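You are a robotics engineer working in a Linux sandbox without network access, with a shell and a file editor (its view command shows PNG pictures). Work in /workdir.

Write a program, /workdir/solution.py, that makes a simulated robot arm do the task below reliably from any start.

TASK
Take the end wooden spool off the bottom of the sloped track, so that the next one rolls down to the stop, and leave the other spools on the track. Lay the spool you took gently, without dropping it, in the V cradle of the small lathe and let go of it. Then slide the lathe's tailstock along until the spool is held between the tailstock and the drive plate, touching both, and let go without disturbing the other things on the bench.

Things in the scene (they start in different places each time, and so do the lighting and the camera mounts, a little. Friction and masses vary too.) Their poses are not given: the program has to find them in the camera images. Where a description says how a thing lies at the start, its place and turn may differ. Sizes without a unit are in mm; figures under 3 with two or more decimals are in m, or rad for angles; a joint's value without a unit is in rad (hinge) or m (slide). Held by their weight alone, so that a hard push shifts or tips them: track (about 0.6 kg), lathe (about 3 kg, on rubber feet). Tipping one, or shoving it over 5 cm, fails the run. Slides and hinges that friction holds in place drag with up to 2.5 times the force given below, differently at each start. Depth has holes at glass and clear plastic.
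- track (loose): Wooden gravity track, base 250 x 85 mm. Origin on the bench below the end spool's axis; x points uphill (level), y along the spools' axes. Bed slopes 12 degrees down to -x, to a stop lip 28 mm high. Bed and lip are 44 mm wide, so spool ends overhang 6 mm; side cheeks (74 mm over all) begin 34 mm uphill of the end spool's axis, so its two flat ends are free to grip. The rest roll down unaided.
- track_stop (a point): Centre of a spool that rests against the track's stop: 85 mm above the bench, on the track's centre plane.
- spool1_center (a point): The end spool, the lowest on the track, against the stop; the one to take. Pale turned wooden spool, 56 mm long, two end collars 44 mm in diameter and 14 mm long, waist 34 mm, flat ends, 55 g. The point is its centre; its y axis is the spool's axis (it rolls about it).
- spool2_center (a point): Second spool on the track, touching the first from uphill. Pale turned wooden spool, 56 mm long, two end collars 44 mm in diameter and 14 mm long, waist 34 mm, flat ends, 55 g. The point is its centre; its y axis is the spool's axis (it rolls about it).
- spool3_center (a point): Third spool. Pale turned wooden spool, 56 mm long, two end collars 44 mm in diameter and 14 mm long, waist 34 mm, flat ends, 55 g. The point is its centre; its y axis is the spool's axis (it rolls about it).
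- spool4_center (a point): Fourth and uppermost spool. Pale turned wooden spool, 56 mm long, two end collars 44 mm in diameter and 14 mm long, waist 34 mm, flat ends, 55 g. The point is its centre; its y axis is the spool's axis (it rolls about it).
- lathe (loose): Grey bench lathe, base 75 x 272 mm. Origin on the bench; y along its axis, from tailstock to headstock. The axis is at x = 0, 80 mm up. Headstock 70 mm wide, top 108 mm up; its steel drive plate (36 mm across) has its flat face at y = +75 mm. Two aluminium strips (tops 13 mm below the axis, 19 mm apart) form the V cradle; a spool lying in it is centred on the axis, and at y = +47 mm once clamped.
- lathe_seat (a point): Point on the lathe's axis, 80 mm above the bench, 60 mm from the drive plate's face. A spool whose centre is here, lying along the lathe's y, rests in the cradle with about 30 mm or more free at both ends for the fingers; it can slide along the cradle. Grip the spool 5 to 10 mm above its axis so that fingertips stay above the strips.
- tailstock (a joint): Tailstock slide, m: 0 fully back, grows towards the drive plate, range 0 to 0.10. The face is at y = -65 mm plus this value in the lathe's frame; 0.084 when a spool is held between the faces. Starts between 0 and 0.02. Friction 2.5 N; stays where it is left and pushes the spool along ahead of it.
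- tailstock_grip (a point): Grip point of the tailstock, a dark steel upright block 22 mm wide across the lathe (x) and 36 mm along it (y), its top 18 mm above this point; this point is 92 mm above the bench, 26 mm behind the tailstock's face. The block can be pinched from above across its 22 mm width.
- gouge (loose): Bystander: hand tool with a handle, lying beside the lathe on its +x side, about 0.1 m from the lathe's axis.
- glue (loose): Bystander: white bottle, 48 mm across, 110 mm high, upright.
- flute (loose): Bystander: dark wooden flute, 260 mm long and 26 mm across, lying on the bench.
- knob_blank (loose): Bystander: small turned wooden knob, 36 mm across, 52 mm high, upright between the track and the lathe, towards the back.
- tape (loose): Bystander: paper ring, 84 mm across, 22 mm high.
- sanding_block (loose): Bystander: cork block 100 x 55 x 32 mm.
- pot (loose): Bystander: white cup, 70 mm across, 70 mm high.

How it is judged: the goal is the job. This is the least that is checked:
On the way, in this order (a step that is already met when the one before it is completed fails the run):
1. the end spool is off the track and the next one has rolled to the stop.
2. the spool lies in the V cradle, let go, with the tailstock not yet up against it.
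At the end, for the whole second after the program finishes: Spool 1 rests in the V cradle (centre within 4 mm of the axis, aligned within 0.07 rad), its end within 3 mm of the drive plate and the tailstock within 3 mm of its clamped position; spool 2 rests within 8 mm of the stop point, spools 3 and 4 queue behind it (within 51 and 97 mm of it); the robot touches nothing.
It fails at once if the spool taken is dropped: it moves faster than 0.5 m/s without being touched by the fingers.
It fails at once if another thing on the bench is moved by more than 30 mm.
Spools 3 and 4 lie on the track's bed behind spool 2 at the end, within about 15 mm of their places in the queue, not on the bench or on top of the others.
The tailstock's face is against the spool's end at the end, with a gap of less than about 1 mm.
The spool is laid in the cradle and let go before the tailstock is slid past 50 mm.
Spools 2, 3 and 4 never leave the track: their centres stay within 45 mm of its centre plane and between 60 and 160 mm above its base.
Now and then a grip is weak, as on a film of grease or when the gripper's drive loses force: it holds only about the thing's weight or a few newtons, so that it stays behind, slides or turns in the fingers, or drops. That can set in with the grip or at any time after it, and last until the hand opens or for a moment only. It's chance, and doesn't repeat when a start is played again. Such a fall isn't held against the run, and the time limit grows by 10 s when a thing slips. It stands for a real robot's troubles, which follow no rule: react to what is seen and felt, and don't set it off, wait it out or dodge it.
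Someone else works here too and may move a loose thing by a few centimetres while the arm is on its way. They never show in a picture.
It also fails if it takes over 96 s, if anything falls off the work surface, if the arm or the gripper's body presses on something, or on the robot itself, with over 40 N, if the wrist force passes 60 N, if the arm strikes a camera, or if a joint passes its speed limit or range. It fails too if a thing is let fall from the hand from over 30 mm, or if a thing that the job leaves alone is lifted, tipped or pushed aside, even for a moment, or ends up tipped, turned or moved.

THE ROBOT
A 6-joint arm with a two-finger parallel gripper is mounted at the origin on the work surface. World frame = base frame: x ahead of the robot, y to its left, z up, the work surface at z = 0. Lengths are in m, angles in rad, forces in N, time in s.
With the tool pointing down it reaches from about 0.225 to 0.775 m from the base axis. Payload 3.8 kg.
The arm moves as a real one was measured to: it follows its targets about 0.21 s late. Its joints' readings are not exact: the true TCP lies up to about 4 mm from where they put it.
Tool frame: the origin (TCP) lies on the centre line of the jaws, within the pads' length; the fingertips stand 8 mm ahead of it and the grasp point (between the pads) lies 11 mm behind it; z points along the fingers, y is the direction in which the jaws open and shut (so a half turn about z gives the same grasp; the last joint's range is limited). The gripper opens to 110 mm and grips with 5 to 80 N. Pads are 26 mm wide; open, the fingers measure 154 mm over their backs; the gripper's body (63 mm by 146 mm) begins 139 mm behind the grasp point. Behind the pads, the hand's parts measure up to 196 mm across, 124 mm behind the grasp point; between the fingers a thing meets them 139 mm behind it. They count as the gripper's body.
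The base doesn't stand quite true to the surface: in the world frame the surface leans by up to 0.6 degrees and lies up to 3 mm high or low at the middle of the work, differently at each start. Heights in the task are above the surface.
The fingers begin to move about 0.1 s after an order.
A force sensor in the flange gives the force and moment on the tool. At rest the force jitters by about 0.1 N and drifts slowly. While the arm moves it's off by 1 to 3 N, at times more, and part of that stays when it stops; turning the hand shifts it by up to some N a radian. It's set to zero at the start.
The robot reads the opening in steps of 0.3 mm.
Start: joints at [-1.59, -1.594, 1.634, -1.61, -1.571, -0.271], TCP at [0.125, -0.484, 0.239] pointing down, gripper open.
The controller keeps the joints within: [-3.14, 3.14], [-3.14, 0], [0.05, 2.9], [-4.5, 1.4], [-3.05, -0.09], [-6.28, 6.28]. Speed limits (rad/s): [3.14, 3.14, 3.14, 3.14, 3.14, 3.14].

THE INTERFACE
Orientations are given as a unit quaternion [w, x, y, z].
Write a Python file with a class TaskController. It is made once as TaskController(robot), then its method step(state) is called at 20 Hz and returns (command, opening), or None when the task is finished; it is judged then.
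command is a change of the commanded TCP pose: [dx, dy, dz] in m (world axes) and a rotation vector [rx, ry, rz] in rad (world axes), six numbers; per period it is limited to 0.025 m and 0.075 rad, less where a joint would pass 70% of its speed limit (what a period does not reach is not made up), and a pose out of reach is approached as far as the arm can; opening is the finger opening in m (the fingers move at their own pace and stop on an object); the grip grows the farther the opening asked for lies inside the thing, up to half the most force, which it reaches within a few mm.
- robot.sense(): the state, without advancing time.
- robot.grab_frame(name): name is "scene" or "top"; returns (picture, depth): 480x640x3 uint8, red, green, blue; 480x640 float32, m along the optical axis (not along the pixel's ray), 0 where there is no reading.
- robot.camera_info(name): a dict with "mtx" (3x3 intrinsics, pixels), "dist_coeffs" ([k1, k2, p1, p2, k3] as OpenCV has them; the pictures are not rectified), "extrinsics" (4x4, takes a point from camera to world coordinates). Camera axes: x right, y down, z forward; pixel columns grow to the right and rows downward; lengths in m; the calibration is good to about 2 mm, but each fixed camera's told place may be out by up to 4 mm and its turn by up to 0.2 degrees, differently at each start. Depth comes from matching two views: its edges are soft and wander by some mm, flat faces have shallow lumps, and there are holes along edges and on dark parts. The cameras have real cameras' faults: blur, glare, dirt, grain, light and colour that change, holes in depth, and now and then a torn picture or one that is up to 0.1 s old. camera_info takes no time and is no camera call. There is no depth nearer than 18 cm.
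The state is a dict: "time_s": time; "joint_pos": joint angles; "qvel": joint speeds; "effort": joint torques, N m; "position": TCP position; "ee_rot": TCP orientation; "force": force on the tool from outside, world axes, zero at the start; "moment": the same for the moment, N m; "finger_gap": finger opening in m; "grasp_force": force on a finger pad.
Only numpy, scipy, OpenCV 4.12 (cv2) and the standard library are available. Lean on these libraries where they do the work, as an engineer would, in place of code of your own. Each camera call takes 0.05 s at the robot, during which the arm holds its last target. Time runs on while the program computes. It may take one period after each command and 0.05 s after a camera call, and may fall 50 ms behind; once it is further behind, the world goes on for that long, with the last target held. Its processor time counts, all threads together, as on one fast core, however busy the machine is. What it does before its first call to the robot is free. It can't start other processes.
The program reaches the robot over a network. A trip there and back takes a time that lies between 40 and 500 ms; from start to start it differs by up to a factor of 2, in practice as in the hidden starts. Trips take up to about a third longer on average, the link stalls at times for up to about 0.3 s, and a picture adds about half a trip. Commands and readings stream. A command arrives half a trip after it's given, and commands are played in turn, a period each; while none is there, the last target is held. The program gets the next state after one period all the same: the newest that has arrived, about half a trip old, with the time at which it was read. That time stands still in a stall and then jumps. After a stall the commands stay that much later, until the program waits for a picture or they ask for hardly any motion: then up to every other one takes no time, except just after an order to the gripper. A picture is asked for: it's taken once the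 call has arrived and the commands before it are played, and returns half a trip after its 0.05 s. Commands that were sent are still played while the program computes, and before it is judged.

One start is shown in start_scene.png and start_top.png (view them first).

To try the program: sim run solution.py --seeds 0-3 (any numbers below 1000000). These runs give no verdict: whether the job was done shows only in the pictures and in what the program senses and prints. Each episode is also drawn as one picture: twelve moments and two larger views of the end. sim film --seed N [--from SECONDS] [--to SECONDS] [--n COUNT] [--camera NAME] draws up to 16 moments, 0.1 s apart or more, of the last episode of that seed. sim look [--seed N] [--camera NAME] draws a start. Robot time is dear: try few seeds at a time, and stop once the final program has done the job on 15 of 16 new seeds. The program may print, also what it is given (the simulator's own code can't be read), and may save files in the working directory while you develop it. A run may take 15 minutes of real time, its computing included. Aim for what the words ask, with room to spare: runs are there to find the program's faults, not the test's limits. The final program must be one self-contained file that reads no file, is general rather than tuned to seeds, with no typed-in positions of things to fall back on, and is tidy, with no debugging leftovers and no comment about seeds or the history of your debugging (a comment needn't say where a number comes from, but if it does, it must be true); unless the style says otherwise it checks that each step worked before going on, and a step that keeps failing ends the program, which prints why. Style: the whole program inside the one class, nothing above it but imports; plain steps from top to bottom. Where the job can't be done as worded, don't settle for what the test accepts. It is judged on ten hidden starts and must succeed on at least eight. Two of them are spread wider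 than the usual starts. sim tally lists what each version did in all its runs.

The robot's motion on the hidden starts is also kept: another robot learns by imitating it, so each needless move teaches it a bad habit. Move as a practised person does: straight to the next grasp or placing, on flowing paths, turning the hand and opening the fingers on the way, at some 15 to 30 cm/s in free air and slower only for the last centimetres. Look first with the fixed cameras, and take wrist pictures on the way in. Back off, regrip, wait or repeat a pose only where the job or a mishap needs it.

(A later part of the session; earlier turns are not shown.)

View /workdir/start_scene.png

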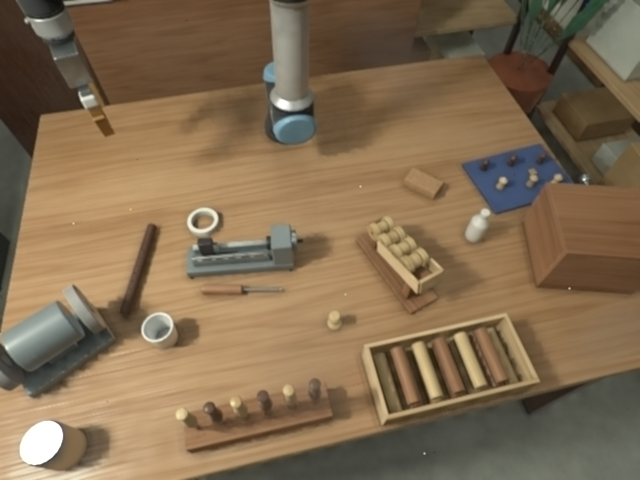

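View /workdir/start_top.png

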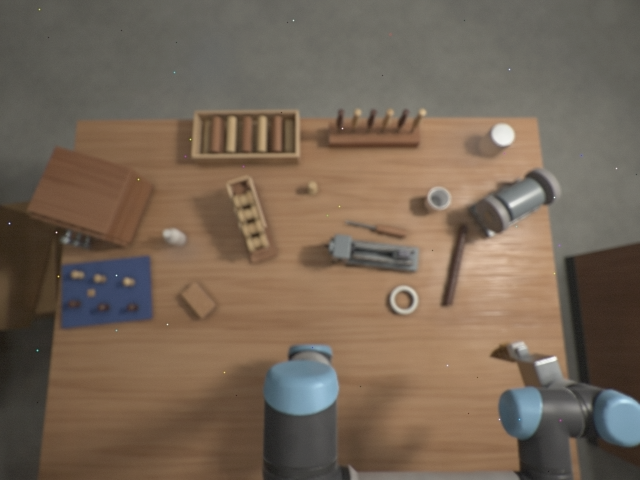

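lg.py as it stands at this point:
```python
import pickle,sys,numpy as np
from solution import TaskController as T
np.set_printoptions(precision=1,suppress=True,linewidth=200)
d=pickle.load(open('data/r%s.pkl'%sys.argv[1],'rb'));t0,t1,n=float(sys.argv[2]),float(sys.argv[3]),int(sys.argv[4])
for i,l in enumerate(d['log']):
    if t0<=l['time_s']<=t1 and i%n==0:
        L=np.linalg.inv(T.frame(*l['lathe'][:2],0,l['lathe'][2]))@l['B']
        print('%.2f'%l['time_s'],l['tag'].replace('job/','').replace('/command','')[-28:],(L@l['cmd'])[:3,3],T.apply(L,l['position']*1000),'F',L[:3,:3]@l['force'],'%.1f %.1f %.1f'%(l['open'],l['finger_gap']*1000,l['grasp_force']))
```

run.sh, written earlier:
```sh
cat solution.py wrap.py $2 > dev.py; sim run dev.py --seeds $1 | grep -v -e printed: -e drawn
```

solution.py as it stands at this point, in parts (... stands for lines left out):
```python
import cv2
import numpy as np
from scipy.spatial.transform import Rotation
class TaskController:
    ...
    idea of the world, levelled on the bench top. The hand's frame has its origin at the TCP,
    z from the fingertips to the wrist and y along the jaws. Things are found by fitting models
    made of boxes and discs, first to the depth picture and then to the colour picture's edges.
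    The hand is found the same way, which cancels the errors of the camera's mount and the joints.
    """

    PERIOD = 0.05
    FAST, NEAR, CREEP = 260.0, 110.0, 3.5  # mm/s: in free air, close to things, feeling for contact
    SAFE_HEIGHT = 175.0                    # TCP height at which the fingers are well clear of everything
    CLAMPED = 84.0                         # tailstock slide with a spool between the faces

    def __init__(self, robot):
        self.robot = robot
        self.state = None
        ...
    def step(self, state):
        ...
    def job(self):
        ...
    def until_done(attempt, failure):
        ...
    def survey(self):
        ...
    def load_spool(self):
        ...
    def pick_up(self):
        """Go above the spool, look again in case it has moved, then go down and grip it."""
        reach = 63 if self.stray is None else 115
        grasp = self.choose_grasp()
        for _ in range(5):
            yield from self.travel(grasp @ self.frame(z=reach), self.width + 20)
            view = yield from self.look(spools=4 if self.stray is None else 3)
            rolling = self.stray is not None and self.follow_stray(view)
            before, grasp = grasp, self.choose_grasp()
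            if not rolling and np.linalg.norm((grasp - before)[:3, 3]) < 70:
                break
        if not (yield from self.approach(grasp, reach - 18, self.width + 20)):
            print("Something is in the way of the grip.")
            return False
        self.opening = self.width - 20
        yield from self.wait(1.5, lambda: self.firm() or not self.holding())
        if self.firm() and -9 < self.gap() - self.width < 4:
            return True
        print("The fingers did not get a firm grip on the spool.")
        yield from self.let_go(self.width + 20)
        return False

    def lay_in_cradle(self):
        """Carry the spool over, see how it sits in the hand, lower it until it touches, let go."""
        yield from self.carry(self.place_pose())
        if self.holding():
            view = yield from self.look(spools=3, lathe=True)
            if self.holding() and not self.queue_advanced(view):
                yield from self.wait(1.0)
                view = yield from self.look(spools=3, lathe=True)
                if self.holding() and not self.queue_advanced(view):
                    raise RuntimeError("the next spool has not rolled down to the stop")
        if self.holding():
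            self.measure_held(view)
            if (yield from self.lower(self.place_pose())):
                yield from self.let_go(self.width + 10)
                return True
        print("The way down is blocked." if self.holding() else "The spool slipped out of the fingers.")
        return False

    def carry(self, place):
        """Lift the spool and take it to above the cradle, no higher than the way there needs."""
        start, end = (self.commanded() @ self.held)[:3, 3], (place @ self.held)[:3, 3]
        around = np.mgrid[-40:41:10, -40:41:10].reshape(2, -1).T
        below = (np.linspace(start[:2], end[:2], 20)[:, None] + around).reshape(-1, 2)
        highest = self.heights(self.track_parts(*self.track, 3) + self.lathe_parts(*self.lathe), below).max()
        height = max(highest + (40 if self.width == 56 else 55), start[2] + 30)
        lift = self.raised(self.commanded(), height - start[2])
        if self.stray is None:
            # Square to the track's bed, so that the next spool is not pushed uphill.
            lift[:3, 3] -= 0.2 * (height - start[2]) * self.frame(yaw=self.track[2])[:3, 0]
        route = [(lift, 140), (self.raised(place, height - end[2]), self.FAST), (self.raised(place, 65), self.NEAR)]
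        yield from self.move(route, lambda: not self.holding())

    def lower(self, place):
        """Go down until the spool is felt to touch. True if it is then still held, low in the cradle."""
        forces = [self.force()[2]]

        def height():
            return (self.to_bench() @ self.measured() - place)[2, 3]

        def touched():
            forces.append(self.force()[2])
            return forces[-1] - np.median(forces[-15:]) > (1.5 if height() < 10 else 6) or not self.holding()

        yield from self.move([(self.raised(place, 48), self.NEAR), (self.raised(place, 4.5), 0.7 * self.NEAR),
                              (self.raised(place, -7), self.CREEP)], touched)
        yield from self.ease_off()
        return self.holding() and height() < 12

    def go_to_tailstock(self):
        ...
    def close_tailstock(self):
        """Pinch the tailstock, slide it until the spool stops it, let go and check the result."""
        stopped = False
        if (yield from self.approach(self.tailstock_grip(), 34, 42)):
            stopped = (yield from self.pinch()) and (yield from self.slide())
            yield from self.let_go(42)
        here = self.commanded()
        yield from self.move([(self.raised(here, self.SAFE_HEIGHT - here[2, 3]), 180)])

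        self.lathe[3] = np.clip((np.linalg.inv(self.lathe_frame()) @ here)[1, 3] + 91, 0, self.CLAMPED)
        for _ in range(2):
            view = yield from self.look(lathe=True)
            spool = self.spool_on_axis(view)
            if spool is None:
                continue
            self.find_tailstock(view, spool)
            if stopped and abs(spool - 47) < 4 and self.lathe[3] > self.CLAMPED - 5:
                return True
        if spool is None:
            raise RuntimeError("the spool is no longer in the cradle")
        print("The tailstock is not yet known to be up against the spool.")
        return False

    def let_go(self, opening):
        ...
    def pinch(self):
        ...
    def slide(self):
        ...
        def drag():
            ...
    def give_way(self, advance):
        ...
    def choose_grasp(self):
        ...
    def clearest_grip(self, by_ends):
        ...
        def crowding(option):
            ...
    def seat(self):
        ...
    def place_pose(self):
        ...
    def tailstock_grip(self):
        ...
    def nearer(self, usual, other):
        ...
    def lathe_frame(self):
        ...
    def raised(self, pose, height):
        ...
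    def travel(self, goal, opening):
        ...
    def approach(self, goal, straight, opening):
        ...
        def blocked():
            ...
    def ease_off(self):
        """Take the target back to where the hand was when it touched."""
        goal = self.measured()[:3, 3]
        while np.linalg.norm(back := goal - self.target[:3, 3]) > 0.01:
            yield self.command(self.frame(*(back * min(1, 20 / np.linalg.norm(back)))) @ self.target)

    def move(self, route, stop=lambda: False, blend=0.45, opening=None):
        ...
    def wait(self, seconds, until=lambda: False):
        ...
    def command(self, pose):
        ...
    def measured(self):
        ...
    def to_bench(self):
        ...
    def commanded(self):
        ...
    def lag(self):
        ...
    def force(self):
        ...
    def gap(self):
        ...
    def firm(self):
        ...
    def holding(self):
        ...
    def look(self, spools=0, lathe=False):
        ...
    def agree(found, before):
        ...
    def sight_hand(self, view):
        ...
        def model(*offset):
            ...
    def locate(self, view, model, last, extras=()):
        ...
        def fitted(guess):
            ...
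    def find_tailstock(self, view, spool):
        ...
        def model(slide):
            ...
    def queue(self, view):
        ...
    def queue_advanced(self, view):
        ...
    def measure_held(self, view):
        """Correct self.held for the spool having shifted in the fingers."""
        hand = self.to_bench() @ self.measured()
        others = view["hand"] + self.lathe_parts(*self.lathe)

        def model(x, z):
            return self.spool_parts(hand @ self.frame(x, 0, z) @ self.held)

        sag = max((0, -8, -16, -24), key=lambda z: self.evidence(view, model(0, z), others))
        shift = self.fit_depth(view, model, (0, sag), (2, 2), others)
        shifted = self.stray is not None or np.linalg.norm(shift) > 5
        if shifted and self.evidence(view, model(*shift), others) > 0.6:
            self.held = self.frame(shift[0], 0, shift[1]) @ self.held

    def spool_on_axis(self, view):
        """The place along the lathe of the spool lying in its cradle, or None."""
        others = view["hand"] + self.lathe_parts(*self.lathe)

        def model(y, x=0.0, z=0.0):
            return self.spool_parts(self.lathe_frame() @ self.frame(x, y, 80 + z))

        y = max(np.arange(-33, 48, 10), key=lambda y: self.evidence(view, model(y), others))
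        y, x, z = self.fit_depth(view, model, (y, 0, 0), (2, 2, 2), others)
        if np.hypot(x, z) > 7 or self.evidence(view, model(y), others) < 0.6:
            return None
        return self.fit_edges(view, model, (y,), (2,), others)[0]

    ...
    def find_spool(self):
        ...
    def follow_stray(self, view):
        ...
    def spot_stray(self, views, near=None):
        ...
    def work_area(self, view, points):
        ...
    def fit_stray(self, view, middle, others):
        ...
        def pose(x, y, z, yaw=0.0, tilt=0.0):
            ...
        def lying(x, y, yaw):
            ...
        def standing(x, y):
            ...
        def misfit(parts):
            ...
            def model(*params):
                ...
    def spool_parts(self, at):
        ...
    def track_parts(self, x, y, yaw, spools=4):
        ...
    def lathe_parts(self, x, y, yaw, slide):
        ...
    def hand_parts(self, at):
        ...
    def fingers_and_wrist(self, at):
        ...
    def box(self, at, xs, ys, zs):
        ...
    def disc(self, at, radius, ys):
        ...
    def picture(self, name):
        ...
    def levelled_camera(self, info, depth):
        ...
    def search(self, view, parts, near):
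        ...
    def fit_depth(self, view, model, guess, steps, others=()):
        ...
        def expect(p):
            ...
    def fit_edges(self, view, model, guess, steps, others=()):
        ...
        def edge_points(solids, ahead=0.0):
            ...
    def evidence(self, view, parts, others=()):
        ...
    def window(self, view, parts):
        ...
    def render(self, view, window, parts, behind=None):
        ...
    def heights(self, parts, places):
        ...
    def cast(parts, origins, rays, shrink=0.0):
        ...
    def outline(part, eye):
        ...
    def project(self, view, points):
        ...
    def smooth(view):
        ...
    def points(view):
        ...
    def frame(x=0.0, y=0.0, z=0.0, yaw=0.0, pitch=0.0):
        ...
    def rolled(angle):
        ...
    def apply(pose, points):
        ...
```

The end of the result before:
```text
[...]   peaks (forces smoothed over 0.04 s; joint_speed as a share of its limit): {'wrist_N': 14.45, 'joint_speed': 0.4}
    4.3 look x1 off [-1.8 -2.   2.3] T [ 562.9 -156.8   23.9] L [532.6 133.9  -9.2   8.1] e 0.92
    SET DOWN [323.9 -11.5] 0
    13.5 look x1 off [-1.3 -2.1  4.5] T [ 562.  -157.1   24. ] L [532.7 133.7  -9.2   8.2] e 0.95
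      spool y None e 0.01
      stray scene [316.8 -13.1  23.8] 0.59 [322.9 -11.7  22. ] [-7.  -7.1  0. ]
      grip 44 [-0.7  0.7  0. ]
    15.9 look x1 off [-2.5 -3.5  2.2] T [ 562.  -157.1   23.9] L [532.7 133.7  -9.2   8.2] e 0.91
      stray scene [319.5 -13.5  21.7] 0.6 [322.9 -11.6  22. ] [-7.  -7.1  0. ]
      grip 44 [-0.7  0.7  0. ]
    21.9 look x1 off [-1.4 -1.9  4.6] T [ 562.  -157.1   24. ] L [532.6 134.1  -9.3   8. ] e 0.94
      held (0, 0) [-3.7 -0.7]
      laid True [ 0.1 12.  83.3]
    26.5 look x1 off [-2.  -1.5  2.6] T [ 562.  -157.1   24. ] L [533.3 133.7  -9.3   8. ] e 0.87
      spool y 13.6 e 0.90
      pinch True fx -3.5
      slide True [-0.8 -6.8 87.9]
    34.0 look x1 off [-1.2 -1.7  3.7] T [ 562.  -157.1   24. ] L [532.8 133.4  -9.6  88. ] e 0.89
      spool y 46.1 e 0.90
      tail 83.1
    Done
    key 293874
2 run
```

```bash
cd /workdir; python3 lg.py 303025 7 8.6 2 | cut -c1-140; echo; python3 lg.py 311704 28.8 30.2 2|cut -c1-140;echo;python3 lg.py 335839 7 8.4 2|cut -c1-140; echo; python3 lg.py 329977 22.3 23.7 1|cut -c1-140;echo; python3 lg.py 303025 21.9 23.3 1|cut -c1-140
```

```text
7.02 wait [-96.1 340.   83. ] [-96.1 340.   83.2] F [ 0.7 -4.2  0.2] 36.0 64.5 0.0
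7.12  [-96.1 340.   83.6] [-96.1 340.   83.1] F [-0.3 -4.4  1.6] 36.0 54.1 40.0
7.22  [-96.1 340.   87.3] [-96.1 340.   83.1] F [-0.4 -4.6  2.4] 36.0 54.1 40.0
7.33  [-96.1 340.   96.2] [-96.1 340.   83.1] F [ 0.6 -4.1  0.4] 36.0 56.0 2.3
7.42  [-96.1 340.  109.4] [-96.1 340.   83.1] F [ 0.7 -4.   0. ] 36.0 56.0 1.7
7.53  [-96.1 340.  124.3] [-96.2 340.   84.1] F [ 1.  -4.5 -0.9] 36.0 56.0 1.7
7.61  [-96.1 340.  139.3] [-96.2 340.   86.9] F [ 0.  -4.1 -0.6] 36.0 56.0 1.7
7.72  [-96.4 339.3 153.6] [-96.2 340.   94.5] F [ 0.5 -4.3 -2.1] 36.0 55.8 1.7
7.80  [-98.5 334.8 164.9] [-96.1 340.  103.3] F [ 1.4 -3.5 -1.2] 36.0 55.8 1.7
7.92  [-103.5  324.1  171. ] [-95.9 340.1 118.4] F [ 0.2 -3.7 -0.6] 36.0 48.4 0.0
8.03  [-111.   308.2  172.7] [-95.8 340.  133.2] F [ 0.8 -4.5 -0.1] 36.0 37.3 0.0
8.12  [-119.5  290.2  172.7] [-96.3 338.9 146.7] F [ 0.7 -3.6  0.7] 36.0 36.2 0.0
8.21  [-128.   272.1  172.7] [-97.7 335.7 156.4] F [ 1.1 -3.8  1.4] 36.0 35.9 0.0
8.32  [-136.5  254.   172.6] [-102.3  325.9  165.8] F [ 1.4 -3.5  0.2] 36.0 35.9 0.0
8.43  [-145.   235.9  172.5] [-108.4  312.7  170. ] F [ 1.4 -2.3  0.4] 36.0 35.9 0.0
8.53  [-153.5  217.8  172.4] [-115.8  296.6  171.9] F [ 0.9 -3.2  0.1] 36.0 35.9 0.0

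28.89 lay_in_cradle/carry/move [ -3.9 298.7 140. ] [  5.4 295.4  83.4] F [-9.1 -2.1 -0.2] 36.0 53.9 40.0
28.98 lay_in_cradle/carry/move [ -5.3 290.3 148.9] [  5.2 295.5  84. ] F [-9.  -1.6 -0.7] 36.0 53.9 40.0
29.07 lay_in_cradle/carry/move [ -5.7 272.6 153.2] [  4.6 295.7  86.8] F [-9.  -2.3 -1.1] 36.0 55.8 5.4
29.18 lay_in_cradle/carry/move [ -5.3 248.5 154.1] [  3.5 296.3  93. ] F [-9.4 -2.5 -1.5] 36.0 53.9 40.0
29.28 lay_in_cradle/carry/move [ -4.7 222.6 154.1] [  1.7 297.2 103.7] F [-10.5  -2.3  -1.6] 36.0 53.9 40.0
29.39 lay_in_cradle/carry/move [ -4.2 196.6 154.1] [ -0.5 298.1 116.7] F [-10.3  -1.3  -1.1] 36.0 53.9 40.0
29.48 lay_in_cradle/carry/move [ -3.6 170.6 154.1] [ -2.2 297.9 127. ] F [-9.2 -0.9 -1. ] 36.0 53.9 40.0
29.56 lay_in_cradle/carry/move [ -3.  144.6 154.1] [ -3.8 295.3 136.5] F [-9.9 -0.4 -1. ] 36.0 53.9 40.0
29.68 lay_in_cradle/carry/move [ -2.4 118.6 154.1] [ -5.2 283.2 146.7] F [-10.4  -0.2  -1. ] 36.0 53.9 40.0
29.74 lay_in_cradle/carry/move [ -1.8  92.6 154.1] [ -5.4 273.8 149.6] F [-9.5 -0.2 -0.3] 36.0 53.9 40.0
29.85 lay_in_cradle/carry/move [ -1.3  66.7 154.1] [ -5.2 251.7 152.5] F [-9.5 -0.6 -1.3] 36.0 53.9 40.0
29.96 lay_in_cradle/carry/move [ -0.7  42.1 153.6] [ -4.7 226.  153.7] F [-9.8 -1.1 -1. ] 36.0 53.9 40.0
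30.06 lay_in_cradle/carry/move [ -0.3  23.2 151.1] [ -4.1 200.9 154.1] F [-11.1  -2.7  -0.1] 36.0 53.9 40.0
30.15 lay_in_cradle/carry/move [ -0.1  13.2 147.3] [ -3.6 177.5 154.3] F [-12.2  -3.    0. ] 36.0 53.9 40.0
30.15 lay_in_cradle/carry/move [ -0.   10.4 144.2] [ -3.6 177.5 154.3] F [-12.2  -3.    0. ] 36.0 53.9 40.0

7.04 oad_spool/lay_in_cradle/move [-69.9 474.6 108.8] [-65.5 477.2  83.1] F [-0.3 -0.4 -0. ] 36.0 54.1 40.0
7.15 oad_spool/lay_in_cradle/move [-72.4 473.1 123.4] [-65.7 477.1  84.1] F [ 0.8 -0.2 -0.9] 36.0 54.1 40.0
7.24 oad_spool/lay_in_cradle/move [-75.  471.6 138.2] [-66.3 476.7  87.2] F [ 0.1  0.1 -1.9] 36.0 54.1 40.0
7.35 oad_spool/lay_in_cradle/move [-77.3 469.3 152.4] [-67.6 475.9  94.9] F [-0.5 -0.5 -0.8] 36.0 55.8 5.0
7.45 oad_spool/lay_in_cradle/move [-78.3 462.6 163.9] [-69.3 474.9 105.3] F [-0.9 -0.6 -0.9] 36.0 53.9 40.0
7.56 oad_spool/lay_in_cradle/move [-76.9 447.9 170.6] [-71.5 473.6 119.1] F [-0.9 -1.2 -1.1] 36.0 53.9 40.0
7.65 oad_spool/lay_in_cradle/move [-73.4 425.9 172.8] [-73.6 472.2 131.7] F [-0.9 -0.3 -1.2] 36.0 53.9 40.0
7.75 oad_spool/lay_in_cradle/move [-68.9 400.7 173. ] [-75.6 469.5 145.4] F [-0.4  0.3 -1.5] 36.0 53.9 40.0
7.85 oad_spool/lay_in_cradle/move [-64.4 375.1 173. ] [-76.6 463.1 157. ] F [-0.3  1.9 -0.6] 36.0 53.9 40.0
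7.94 oad_spool/lay_in_cradle/move [-59.8 349.5 173. ] [-76.  452.  164.6] F [-0.7  0.7 -1.6] 36.0 53.9 40.0
8.05 oad_spool/lay_in_cradle/move [-55.2 323.9 173. ] [-73.3 432.4 169.6] F [-0.3  0.5 -0.1] 36.0 53.9 40.0
8.13 oad_spool/lay_in_cradle/move [-50.6 298.3 173. ] [-70.2 414.1 171.4] F [ 0.  -0.1 -0.5] 36.0 53.9 40.0
8.23 oad_spool/lay_in_cradle/move [-46.1 272.7 173. ] [-66.  390.1 172.4] F [-1.2 -0.  -0.3] 36.0 53.9 40.0
8.36 oad_spool/lay_in_cradle/move [-41.5 247.1 173. ] [-60.4 358.9 172.8] F [-1.3  0.6 -0.9] 36.0 53.9 40.0

22.32 ool/lay_in_cradle/lower/move [ 1.  11.2 81.1] [ 1.  11.3 82.8] F [-8.9  1.7 -0.1] 36.0 53.9 40.0
22.32 ool/lay_in_cradle/lower/move [ 1.  11.2 80.9] [ 1.  11.3 82.8] F [-8.9  1.7 -0.1] 36.0 53.9 40.0
22.41 ool/lay_in_cradle/lower/move [ 1.  11.2 80.7] [ 1.  11.3 82.6] F [-9.   1.6 -0. ] 36.0 53.9 40.0
22.43 ool/lay_in_cradle/lower/move [ 1.  11.2 80.5] [ 1.  11.3 82.5] F [-9.   1.6 -0.1] 36.0 53.9 40.0
22.48 ool/lay_in_cradle/lower/move [ 1.  11.2 80.4] [ 1.  11.2 82.4] F [-9.   1.7 -0.5] 36.0 53.9 40.0
22.57 ool/lay_in_cradle/lower/move [ 1.  11.2 80.2] [ 1.  11.3 82.1] F [-9.4  1.5 -0.2] 36.0 53.9 40.0
22.61 ool/lay_in_cradle/lower/move [ 1.  11.2 80. ] [ 1.  11.3 82. ] F [-9.3  1.5 -0.3] 36.0 53.9 40.0
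22.66 ool/lay_in_cradle/lower/move [ 1.  11.2 79.8] [ 1.  11.2 81.9] F [-9.   1.8 -0.2] 36.0 53.9 40.0
22.72 ool/lay_in_cradle/lower/move [ 1.  11.2 79.7] [ 1.  11.3 81.7] F [-9.1  1.7 -0. ] 36.0 53.9 40.0
22.73 ool/lay_in_cradle/lower/move [ 1.  11.2 79.5] [ 1.  11.2 81.6] F [-9.   1.9  0.1] 36.0 53.9 40.0
22.77 ool/lay_in_cradle/lower/move [ 1.  11.2 79.3] [ 1.  11.3 81.5] F [-9.4  2.1 -0.1] 36.0 53.9 40.0
22.86 lay_in_cradle/lower/ease_off [ 1.  11.2 81.2] [ 1.  11.2 81.2] F [-11.3   2.4   3.6] 36.0 53.9 40.0
22.91 ol/lay_in_cradle/let_go/wait [ 1.  11.2 81.2] [ 0.9 11.2 81.1] F [-12.1   2.7   6. ] 66.0 53.9 40.0
22.96 ol/lay_in_cradle/let_go/wait [ 1.  11.2 81.2] [ 0.9 11.2 81. ] F [-13.2   3.1   8.4] 66.0 53.9 40.0
23.01 ol/lay_in_cradle/let_go/wait [ 1.  11.2 81.2] [ 0.9 11.2 81. ] F [-14.2   3.3  10.3] 66.0 53.9 40.0
23.06 ol/lay_in_cradle/let_go/wait [ 1.  11.2 81.2] [ 0.9 11.1 80.9] F [-15.5   3.7  13.2] 66.0 53.9 40.0
23.10 ol/lay_in_cradle/let_go/wait [ 1.  11.2 81.2] [ 0.9 11.1 80.8] F [-16.3   3.9  14.6] 66.0 53.9 40.0
23.15 ol/lay_in_cradle/let_go/wait [ 1.  11.2 81.2] [ 0.9 11.1 80.7] F [-17.6   4.2  15.7] 66.0 53.9 40.0
23.20 ol/lay_in_cradle/let_go/wait [ 1.  11.2 81.2] [ 0.9 11.1 80.6] F [-18.1   4.2  18.1] 66.0 53.9 40.0
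23.27 ol/lay_in_cradle/let_go/wait [ 1.  11.2 81.2] [ 0.9 11.1 80.4] F [-19.2   4.6  20. ] 66.0 53.9 40.0
23.31 ol/lay_in_cradle/let_go/wait [ 1.  11.2 81.2] [ 0.8 11.1 80.5] F [-18.2   4.1  16.8] 66.0 53.9 40.0
23.36 ol/lay_in_cradle/let_go/wait [ 1.  11.2 81.2] [ 0.8 11.1 80.7] F [-15.5   2.7  10.3] 66.0 54.4 22.0
23.42 load_spool/check_cradle/move [ 1.  11.2 81.3] [ 1.  11.2 80.8] F [-9.3  1.8  0.3] 66.0 62.3 0.0
23.48 load_spool/check_cradle/move [ 1.  11.2 81.7] [ 1.  11.2 80.9] F [-9.5  1.6  0.4] 66.0 65.0 0.0
23.52 load_spool/check_cradle/move [ 1.  11.2 82.6] [ 1.  11.2 81. ] F [-9.3  1.7  0.3] 66.0 65.6 0.0
23.55 load_spool/check_cradle/move [ 1.  11.2 84.4] [ 1.  11.2 81. ] F [-9.1  1.6  0. ] 66.0 65.8 0.0
23.60 load_spool/check_cradle/move [ 1.  11.2 87.2] [ 1.  11.2 81.1] F [-9.3  1.4  0.2] 66.0 65.8 0.0
23.62 load_spool/check_cradle/move [ 1.  11.2 90.9] [ 1.  11.2 81.1] F [-9.3  1.6  0.2] 66.0 65.8 0.0
23.66 load_spool/check_cradle/move [ 1.  11.2 95.4] [ 1.  11.2 81.2] F [-9.2  1.8  0.3] 66.0 66.1 0.0

21.91 lay_in_cradle/lower/move [-0.  11.9 82.2] [  0.   12.  108.5] F [-0.9 -2.9 -0.7] 36.0 53.9 40.0
21.98 lay_in_cradle/lower/move [ 0.  11.9 81.8] [  0.1  11.9 103.4] F [-1.  -2.7 -0. ] 36.0 53.9 40.0
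22.04 lay_in_cradle/lower/move [-0.  11.9 81.6] [ 0.  11.9 98.5] F [-0.2 -2.7 -0.3] 36.0 53.9 40.0
22.09 lay_in_cradle/lower/move [-0.  11.9 81.4] [ 0.  11.9 95.1] F [-0.8 -2.9 -0.1] 36.0 53.9 40.0
22.14 lay_in_cradle/lower/move [-0.  11.9 81.3] [ 0.  11.9 92. ] F [-0.5 -2.7 -0.4] 36.0 53.9 40.0
22.19 lay_in_cradle/lower/move [ 0.  11.9 81.1] [-0.  11.9 89.3] F [-0.4 -2.7 -0.5] 36.0 53.9 40.0
22.23 lay_in_cradle/lower/move [ 0.  11.9 80.9] [-0.  11.9 87.8] F [-0.8 -2.9 -0.5] 36.0 53.9 40.0
22.28 lay_in_cradle/lower/move [-0.  11.9 80.7] [-0.  11.9 85.7] F [-0.5 -2.9 -0.6] 36.0 53.9 40.0
22.33 lay_in_cradle/lower/move [ 0.  11.9 80.6] [-0.1 11.9 84.4] F [-1.  -2.3 -0.5] 36.0 53.9 40.0
22.39 lay_in_cradle/lower/move [-0.  11.9 80.4] [-0.1 11.9 83.3] F [-0.9 -2.5 -0.3] 36.0 53.9 40.0
22.44 lay_in_cradle/lower/move [-0.  11.9 80.2] [-0.1 11.9 82.6] F [-0.8 -2.9 -0.5] 36.0 53.9 40.0
22.48 lay_in_cradle/lower/move [-0.  11.9 80. ] [-0.1 11.9 82.2] F [-0.4 -3.   0.5] 36.0 53.9 40.0
22.54 lay_in_cradle/lower/ease_off [ 0.2 11.9 81.9] [ 0.2 11.9 81.9] F [ 0.3 -3.3  1.9] 36.0 53.9 40.0
22.59 lay_in_cradle/let_go/wait [ 0.2 11.9 81.9] [ 0.3 11.8 81.7] F [ 0.9 -2.8  2.7] 66.0 53.9 40.0
22.63 lay_in_cradle/let_go/wait [ 0.2 11.9 81.9] [ 0.4 11.8 81.6] F [ 1.1 -2.5  3.1] 66.0 53.9 40.0
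22.69 lay_in_cradle/let_go/wait [ 0.2 11.9 81.9] [ 0.5 11.8 81.4] F [ 1.8 -2.5  4.4] 66.0 53.9 40.0
22.74 lay_in_cradle/let_go/wait [ 0.2 11.9 81.9] [ 0.6 11.8 81.3] F [ 1.8 -2.8  4.9] 66.0 53.9 40.0
22.79 lay_in_cradle/let_go/wait [ 0.2 11.9 81.9] [ 0.7 11.8 81.2] F [ 2.7 -2.7  5.1] 66.0 53.9 40.0
22.83 lay_in_cradle/let_go/wait [ 0.2 11.9 81.9] [ 0.8 11.8 81.2] F [ 2.4 -3.   4.8] 66.0 53.9 40.0
22.88 lay_in_cradle/let_go/wait [ 0.2 11.9 81.9] [ 0.7 11.8 81.3] F [ 1.9 -3.1  2.1] 66.0 53.9 40.0
22.94 go_to_tailstock/move [ 0.2 11.9 82. ] [ 0.3 11.8 81.4] F [-0.8 -3.4  0.4] 66.0 60.7 0.0
22.98 go_to_tailstock/move [ 0.2 11.9 82.4] [ 0.1 11.9 81.4] F [-1.  -2.9 -0.1] 66.0 63.6 0.0
23.02 go_to_tailstock/move [ 0.2 11.9 83.3] [ 0.1 11.9 81.5] F [-0.8 -2.8  0.2] 66.0 65.0 0.0
23.08 go_to_tailstock/move [ 0.2 11.9 85.1] [ 0.2 11.9 81.7] F [-0.9 -2.6  0.4] 66.0 65.8 0.0
23.13 go_to_tailstock/move [ 0.2 11.9 87.8] [ 0.2 11.9 81.8] F [-0.7 -2.9  0.3] 66.0 65.8 0.0
23.19 go_to_tailstock/move [ 0.2 11.9 91.6] [ 0.2 11.9 81.8] F [-0.5 -3.   0.2] 66.0 66.1 0.0
23.24 go_to_tailstock/move [ 0.2 11.9 96.1] [ 0.2 11.9 81.9] F [-0.7 -2.9  0. ] 66.0 66.1 0.0
23.29 go_to_tailstock/move [  0.2  11.9 101.2] [ 0.1 11.9 81.9] F [-0.9 -2.7  0.1] 66.0 66.1 0.0
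```

```bash
cd /workdir; python3 - <<'E'
s=open('solution.py').read()
def sub(a,b,new):
    global s
    i=s.index(a);j=s.index(b,i);s=s[:i]+new+s[j:]
def rep(a,b):
    global s
    assert a in s,a
    s=s.replace(a,b)
rep("110.0, 3.5 ","110.0, 2.8 ")
sub("        self.opening = self.width - 20\n","    def lay_in_cradle",'''        return (yield from self.grip())

    def grip(self):
        """Close the fingers on the spool. True if they hold it firmly and at its expected size."""
        for _ in range(2):
            self.opening = self.width - 20
            yield from self.wait(1.2, lambda: self.firm() or not self.holding())
            fits = -9 < self.gap() - self.width < 4
            if fits and self.firm():
                return True
            print("The fingers did not get a firm grip on the spool.")
            yield from self.let_go(self.width + 20)
            if not fits:
                break
        return False

''')
rep('''        lift = self.raised(self.commanded(), height - start[2])
''','''        grasp = self.commanded()
        lift = self.raised(grasp, height - start[2])
''')
rep('''        yield from self.move(route, lambda: not self.holding())
''','''
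        def weak_at_lift_off():
            return not self.firm() and np.linalg.norm((self.commanded() - grasp)[:3, 3]) < 25

        for _ in range(2):
            yield from self.move(route, lambda: weak_at_lift_off() or not self.holding())
            if not weak_at_lift_off():
                return
            print("The grip has gone weak: setting the spool back and gripping it anew.")
            yield from self.move([(grasp, self.NEAR)], blend=0)
            yield from self.wait(0.3)
            yield from self.wait(1.5, lambda: self.lag() < 1.5)
            yield from self.let_go(self.width + 10)
            if not (yield from self.grip()):
                return
        yield from self.move(route, lambda: not self.holding())
''')
rep('''            return forces[-1] - np.median(forces[-15:]) > (1.5 if height() < 10 else 6) or not self.holding()
''','''            limit = np.interp(height(), (5, 15), (1.2, 6))  # The reading is less steady while moving fast.
            return forces[-1] - np.median(forces[-15:]) > limit or not self.holding()
''')
rep("(self.raised(place, 4.5), 0.7","(self.raised(place, 4), 0.7")
rep("(self.raised(place, -7), self.CREEP)","(self.raised(place, -6), self.CREEP)")
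rep('''"""Take the target back to where the hand was when it touched."""
        goal = self.measured()[:3, 3]''','''"""Take the target back to just above where the hand was when it touched."""
        goal = self.measured()[:3, 3] + (0, 0, 0.5)''')
sub("        shifted = self.stray","    def spool_on_axis",'''        if self.evidence(view, model(*shift), others) > 0.6:
            # A small sideways shift is within the fit's noise, and a spool only slips downwards.
            trusted = self.stray is not None or abs(shift[0]) > 4.5
            self.held = self.frame(shift[0] if trusted else 0, 0, min(shift[1], 0)) @ self.held

''')
sub("            if spool is None:\n                continue","        if spool is None:\n            raise",'''            if spool is not None:
                self.find_tailstock(view, spool)
                if not stopped:
                    break
                if abs(spool - 47) < 4 and self.lathe[3] > self.CLAMPED - 5:
                    return True
''')
open('solution.py','w').write(s)
E
cat > weak.py <<'E'

B2=TaskController
class TaskController(B2):
    n=0;done=False
    def step(s,st):
        r=super().step(st)
        if r is None: return r
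        if 'carry' in s.tag or s.n: s.n+=1
        if s.n and r[1]>.056:s.done=True
        if s.n==1 and s.key%2==0 or s.n and not s.done and s.key%2: 
            return r[0],.0559
        return r
    def weak(s):pass
    def firm(s):
        return super().firm() and not (s.n>=5 and not s.done)
E
bash run.sh 32-33 weak.py; sed -n 1,330p solution.py
```

```text
seed 32: ran (26.87 s, 0.63 s of it while the program computed)
  peaks (forces smoothed over 0.04 s; joint_speed as a share of its limit): {'wrist_N': 13.56, 'joint_speed': 0.36}
    3.9 look x1 off [ 1.  -1.4  4.5] T [426.2 -97.   15.6] L [390.9 245.6   4.9  18.2] e 0.91
    The grip has gone weak: setting the spool back and gripping it anew.
    10.7 look x1 off [ 1.6 -3.1  4.5] T [425.5 -97.3  15.7] L [390.9 245.8   4.9  18. ] e 0.95
      held (0, -8) [-1.9 -3.3]
      laid True [-0.  14.5 78.5]
    17.3 look x1 off [ 0.7 -1.1  4.5] T [425.5 -97.3  15.7] L [391.6 244.5   4.7  19.7] e 0.89
      spool y 13.5 e 0.92
      pinch True fx -1.2
      slide True [-0.6 -5.2 88. ]
    25.4 look x1 off [ 2.1 -2.3  3.9] T [425.5 -97.3  15.7] L [391.5 245.6   4.3  85.6] e 0.90
      spool y 44.7 e 0.86
      tail 81.7
    Done: the spool is held between the tailstock and the drive plate.
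    key 314624
seed 33: ran (25.65 s, 0.56 s of it while the program computed)
  peaks (forces smoothed over 0.04 s; joint_speed as a share of its limit): {'wrist_N': 11.24, 'joint_speed': 0.36}
    3.8 look x1 off [-1.  -1.2  1.2] T [ 501.5 -211.6   16.8] L [505.   74.    0.8   9.2] e 0.91
    The grip has gone weak: setting the spool back and gripping it anew.
    10.1 look x1 off [ 0.2 -2.5  2.4] T [ 500.6 -211.7   16.7] L [505.1  74.3   0.7   9. ] e 0.96
      held (0, 0) [ 1.2 -0.9]
      laid True [-0.  12.2 80.9]
    16.4 look x1 off [-0.9 -1.3  0.2] T [ 500.6 -211.7   16.7] L [505.5  74.    0.5   9.3] e 0.88
      spool y 13.6 e 0.90
      pinch True fx 4.1
      slide True [-0.3 -6.3 87.9]
    24.2 look x1 off [ 0.3 -1.7  1.2] T [ 500.6 -211.7   16.7] L [505.2  74.1   0.6  84.5] e 0.89
      spool y 46.0 e 0.91
      tail 83.0
    Done: the spool is held between the tailstock and the drive plate.
    key 335103
2 run
import cv2
import numpy as np
from scipy.spatial.transform import Rotation


class TaskController:
    """Moves the end spool from the track to the lathe and closes the tailstock on it.

    Lengths are in mm. Poses are 4 x 4 matrices in the bench frame, which is the scene camera's
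    idea of the world, levelled on the bench top. The hand's frame has its origin at the TCP,
    z from the fingertips to the wrist and y along the jaws. Things are found by fitting models
    made of boxes and discs, first to the depth picture and then to the colour picture's edges.
    The hand is found the same way, which cancels the errors of the camera's mount and the joints.
    """

    PERIOD = 0.05
    FAST, NEAR, CREEP = 260.0, 110.0, 2.8  # mm/s: in free air, close to things, feeling for contact
    SAFE_HEIGHT = 175.0                    # TCP height at which the fingers are well clear of everything
    CLAMPED = 84.0                         # tailstock slide with a spool between the faces

    def __init__(self, robot):
        self.robot = robot
        self.state = None
        self.home = None           # hand pose at the start, in the robot's frame
        self.target = None         # commanded hand pose, in the robot's frame
        self.opening = 110.0       # commanded finger opening
        self.level = np.eye(4)     # robot's frame to bench frame, going by the camera's calibration
        self.offset = np.zeros(3)  # where the hand is seen, less where the joints put it
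        self.unloaded = None       # force reading just before the tailstock is pinched
        self.cameras = {}
        self.first_depth = {}      # each camera's depth picture at the start
        self.track = None          # x, y, yaw
        self.lathe = None          # x, y, yaw, tailstock slide
        self.stray = None          # pose of the spool once it has left the track and the hand
        self.clutter = None        # points seen around a strayed spool
        self.held = None           # pose of the spool in the hand
        self.width = 56.0          # size of the spool between the fingers
        self.steps = self.job()

    def step(self, state):
        self.state = state
        try:
            return next(self.steps, None)
        except RuntimeError as reason:
            print("Stopped:", reason)
            return None

    # ------------------------------------------------------------------ the job

    def job(self):
        self.survey()
        yield from self.until_done(self.load_spool, "the spool could not be laid in the cradle")
        yield from self.until_done(self.close_tailstock, "the tailstock could not be slid up to the spool")
        print("Done: the spool is held between the tailstock and the drive plate.")

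    @staticmethod
    def until_done(attempt, failure):
        for _ in range(4):
            if (yield from attempt()):
                return
        raise RuntimeError(failure)

    def survey(self):
        """Find the bench top, the track and the lathe before moving."""
        self.home = self.target = self.measured()
        top = self.picture("top")
        for _ in range(3):
            scene = self.picture("scene")
            self.track = self.locate(scene, self.track_parts, None)
            self.lathe = self.locate(scene, self.lathe_parts, None, (10,))
            if self.track is not None and self.lathe is not None:
                break
        else:
            raise RuntimeError("the track and the lathe are not both to be seen")
        self.level = scene["level"]
        for view in (scene, top):
            nearest = cv2.erode(np.where(view["depth"] > 0, view["depth"], np.float32(1e4)), np.ones((7, 7)))
            self.first_depth[view["name"]] = np.where(view["depth"] > 0, view["depth"], nearest)
        from_top = self.locate(top, self.track_parts, self.track)
        if from_top is not None:
            self.cameras["top"]["pose"][:2, 3] += (self.track - from_top)[:2]

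    def load_spool(self):
        """One try at getting the spool into the cradle. After a mishap it finds the spool again."""
        if (self.holding() or (yield from self.pick_up())) and (yield from self.lay_in_cradle()):
            view = yield from self.go_to_tailstock()
            if self.spool_on_axis(view) is not None:
                return True
            print("The spool is not seen lying in the cradle.")
        if self.holding() or not (yield from self.find_spool()):
            return False
        yield from self.go_to_tailstock()
        return True

    def pick_up(self):
        """Go above the spool, look again in case it has moved, then go down and grip it."""
        reach = 63 if self.stray is None else 115
        grasp = self.choose_grasp()
        for _ in range(5):
            yield from self.travel(grasp @ self.frame(z=reach), self.width + 20)
            view = yield from self.look(spools=4 if self.stray is None else 3)
            rolling = self.stray is not None and self.follow_stray(view)
            before, grasp = grasp, self.choose_grasp()
            if not rolling and np.linalg.norm((grasp - before)[:3, 3]) < 70:
                break
        if not (yield from self.approach(grasp, reach - 18, self.width + 20)):
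            print("Something is in the way of the grip.")
            return False
        return (yield from self.grip())

    def grip(self):
        """Close the fingers on the spool. True if they hold it firmly and at its expected size."""
        for _ in range(2):
            self.opening = self.width - 20
            yield from self.wait(1.2, lambda: self.firm() or not self.holding())
            fits = -9 < self.gap() - self.width < 4
            if fits and self.firm():
                return True
            print("The fingers did not get a firm grip on the spool.")
            yield from self.let_go(self.width + 20)
            if not fits:
                break
        return False

    def lay_in_cradle(self):
        """Carry the spool over, see how it sits in the hand, lower it until it touches, let go."""
        yield from self.carry(self.place_pose())
        if self.holding():
            view = yield from self.look(spools=3, lathe=True)
            if self.holding() and not self.queue_advanced(view):
                yield from self.wait(1.0)
                view = yield from self.look(spools=3, lathe=True)
                if self.holding() and not self.queue_advanced(view):
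                    raise RuntimeError("the next spool has not rolled down to the stop")
        if self.holding():
            self.measure_held(view)
            if (yield from self.lower(self.place_pose())):
                yield from self.let_go(self.width + 10)
                return True
        print("The way down is blocked." if self.holding() else "The spool slipped out of the fingers.")
        return False

    def carry(self, place):
        """Lift the spool and take it to above the cradle, no higher than the way there needs."""
        start, end = (self.commanded() @ self.held)[:3, 3], (place @ self.held)[:3, 3]
        around = np.mgrid[-40:41:10, -40:41:10].reshape(2, -1).T
        below = (np.linspace(start[:2], end[:2], 20)[:, None] + around).reshape(-1, 2)
        highest = self.heights(self.track_parts(*self.track, 3) + self.lathe_parts(*self.lathe), below).max()
        height = max(highest + (40 if self.width == 56 else 55), start[2] + 30)
        grasp = self.commanded()
        lift = self.raised(grasp, height - start[2])
        if self.stray is None:
            # Square to the track's bed, so that the next spool is not pushed uphill.
            lift[:3, 3] -= 0.2 * (height - start[2]) * self.frame(yaw=self.track[2])[:3, 0]
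        route = [(lift, 140), (self.raised(place, height - end[2]), self.FAST), (self.raised(place, 65), self.NEAR)]

        def weak_at_lift_off():
            return not self.firm() and np.linalg.norm((self.commanded() - grasp)[:3, 3]) < 25

        for _ in range(2):
            yield from self.move(route, lambda: weak_at_lift_off() or not self.holding())
            if not weak_at_lift_off():
                return
            print("The grip has gone weak: setting the spool back and gripping it anew.")
            yield from self.move([(grasp, self.NEAR)], blend=0)
            yield from self.wait(0.3)
            yield from self.wait(1.5, lambda: self.lag() < 1.5)
            yield from self.let_go(self.width + 10)
            if not (yield from self.grip()):
                return
        yield from self.move(route, lambda: not self.holding())

    def lower(self, place):
        """Go down until the spool is felt to touch. True if it is then still held, low in the cradle."""
        forces = [self.force()[2]]

        def height():
            return (self.to_bench() @ self.measured() - place)[2, 3]

        def touched():
            forces.append(self.force()[2])
            limit = np.interp(height(), (5, 15), (1.2, 6))  # The reading is less steady while moving fast.
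            return forces[-1] - np.median(forces[-15:]) > limit or not self.holding()

        yield from self.move([(self.raised(place, 48), self.NEAR), (self.raised(place, 4), 0.7 * self.NEAR),
                              (self.raised(place, -6), self.CREEP)], touched)
        yield from self.ease_off()
        return self.holding() and height() < 12

    def go_to_tailstock(self):
        """Rise clear of the spool, move on to above the tailstock and take a picture from there."""
        here, hover = self.commanded(), self.raised(self.tailstock_grip(), 46)
        if np.linalg.norm((hover - here)[:2, 3]) < 150:
            clear = self.raised(here, max((hover - here)[2, 3], 0))
            yield from self.move([(clear, self.NEAR), (hover, 180)], opening=42)
        else:
            yield from self.travel(hover, 42)
        return (yield from self.look(lathe=True))

    def close_tailstock(self):
        """Pinch the tailstock, slide it until the spool stops it, let go and check the result."""
        stopped = False
        if (yield from self.approach(self.tailstock_grip(), 34, 42)):
            stopped = (yield from self.pinch()) and (yield from self.slide())
            yield from self.let_go(42)
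        here = self.commanded()
        yield from self.move([(self.raised(here, self.SAFE_HEIGHT - here[2, 3]), 180)])

        self.lathe[3] = np.clip((np.linalg.inv(self.lathe_frame()) @ here)[1, 3] + 91, 0, self.CLAMPED)
        for _ in range(2):
            view = yield from self.look(lathe=True)
            spool = self.spool_on_axis(view)
            if spool is not None:
                self.find_tailstock(view, spool)
                if not stopped:
                    break
                if abs(spool - 47) < 4 and self.lathe[3] > self.CLAMPED - 5:
                    return True
        if spool is None:
            raise RuntimeError("the spool is no longer in the cradle")
        print("The tailstock is not yet known to be up against the spool.")
        return False

    def let_go(self, opening):
        closed = self.gap()
        self.opening = opening
        yield from self.wait(1.5, lambda: self.gap() > min(closed + 3, opening - 1))

    def pinch(self):
        """Close the fingers gradually, giving way sideways so that the lathe is not pushed."""
        self.opening = 26
        yield from self.wait(1.0, lambda: self.lag() < 1.0)
        self.unloaded = self.force()
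        for opening in np.linspace(26, 19.6, 12):
            self.opening = opening
            yield self.give_way(0)
        for _ in range(24):
            if self.firm():
                break
            yield self.give_way(0)
        return self.firm() and self.gap() < 24

    def slide(self):
        """Slide the tailstock, the last part slowly. True if it was felt to come to a stop."""
        axis = self.lathe_frame()[:3, 1]
        start = self.measured()[:3, 3]
        length = self.CLAMPED - self.lathe[3]
        sent, speed, drags = 0.0, 0.0, []

        def drag():
            return (self.unloaded - self.force()) @ axis

        while sent < length + 6 and self.firm():
            gone = (self.measured()[:3, 3] - start) @ axis
            limit = np.median(drags[-20:]) + 2.5 if len(drags) > 5 and gone > length - 8 else 20
            if drag() > limit:
                yield self.give_way((gone - sent) / 2)
                yield from self.wait(0.1)
                return drag() > limit
            if gone > min(10, length / 4):
                drags.append(drag())
            speed = max(self.CREEP, min(speed + 12, 100, 4.5 * (length - 2.5 - sent)))
            sent += speed * self.PERIOD
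            yield self.give_way(speed * self.PERIOD)
        return False

    def give_way(self, advance):
        """One period along the lathe's axis, yielding across it and leaning on it a little."""
        axes = self.lathe_frame()[:3, :3]
        load = (self.force() - self.unloaded) @ axes - (0, 0, 2.0 if advance else 0.0)
        shift = np.clip(0.01 * (load - np.clip(load, -0.5, 0.5)), -0.1, 0.1)
        shift[1] = advance
        return self.command(self.frame(*(axes @ shift)) @ self.target)

    # ------------------------------------------------------------------ poses for the hand

    def choose_grasp(self):
        """The hand pose for gripping the spool where it now lies. Sets self.held and self.width."""
        by_ends = self.frame(z=-2)
        if self.stray is None:
            spool, grip, self.width = self.frame(*self.track[:2], 85, self.track[2]), by_ends, 56
        else:
            spool, grip, self.width = self.clearest_grip(by_ends)
        grasp = max(spool @ grip, spool @ grip @ self.frame(yaw=np.pi), key=lambda pose: pose[0, 0] + pose[1, 1])
        self.held = np.linalg.inv(grasp) @ spool
        return grasp

    def clearest_grip(self, by_ends):
        """Of the ways to grip a strayed spool, the one with the least in the way of the hand."""
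        if abs(self.stray[2, 1]) > 0.7:
            # A standing spool is gripped with the hand aslant, so that it can be turned onto its side.
            radial = np.arctan2(self.stray[1, 3], self.stray[0, 3])
            options = [(self.frame(*self.stray[:3, 3], radial + np.radians(turn)) @ self.rolled(np.pi / 2),
                        self.frame(0, 14, 3, np.pi / 2, np.pi / 4), 44, 3 * rank)
                       for rank, turn in enumerate((0, 180, -30, 210, 30, 150, -60, 240))]
        else:
            options = [(self.stray, by_ends, 56, 0)]
            options += [(self.stray, self.frame(0, y, 2, np.pi / 2), 44, 15) for y in (-14, 14)]
        x, y, z = self.apply(np.linalg.inv(self.stray), self.clutter).T
        clutter = self.clutter[(np.hypot(x, z) > 30) | (np.abs(y) > 36)]

        def crowding(option):
            spool, grip, width, dislike = option
            x, y, z = self.apply(np.linalg.inv(spool @ grip), clutter).T
            fingers = (np.abs(x) < 17) & (z > -9) & (np.abs(y) < width / 2 + 24 + np.minimum(0.3 * z, 30))
            body = (np.abs(x) < 40) & (np.abs(y) < 85) & (z > 140)
            return np.count_nonzero(fingers | body) + dislike

        return min(options, key=crowding)[:3]

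    def seat(self):
        """Place along the cradle with room for the fingers at both ends of the spool."""
        return 10 + self.lathe[3] / 4

    def place_pose(self):
        seat = self.lathe_frame() @ self.frame(0, self.seat(), 80)
        return self.nearer(*(seat @ self.frame(yaw=turn) @ np.linalg.inv(self.held) for turn in (0, np.pi)))

    def tailstock_grip(self):
        grip = self.lathe_frame() @ self.frame(0, self.lathe[3] - 91, 88)
        return self.nearer(grip @ self.frame(yaw=-np.pi / 2), grip @ self.frame(yaw=np.pi / 2))

    def nearer(self, usual, other):
        """The usual pose, unless the other takes clearly less turning."""
        now = Rotation.from_matrix(self.commanded()[:3, :3]).inv()
        turns = [(now * Rotation.from_matrix(pose[:3, :3])).magnitude() for pose in (usual, other)]
        return other if turns[1] < turns[0] - 0.5 else usual

    def lathe_frame(self):
        return self.frame(*self.lathe[:2], 0, self.lathe[2])
```

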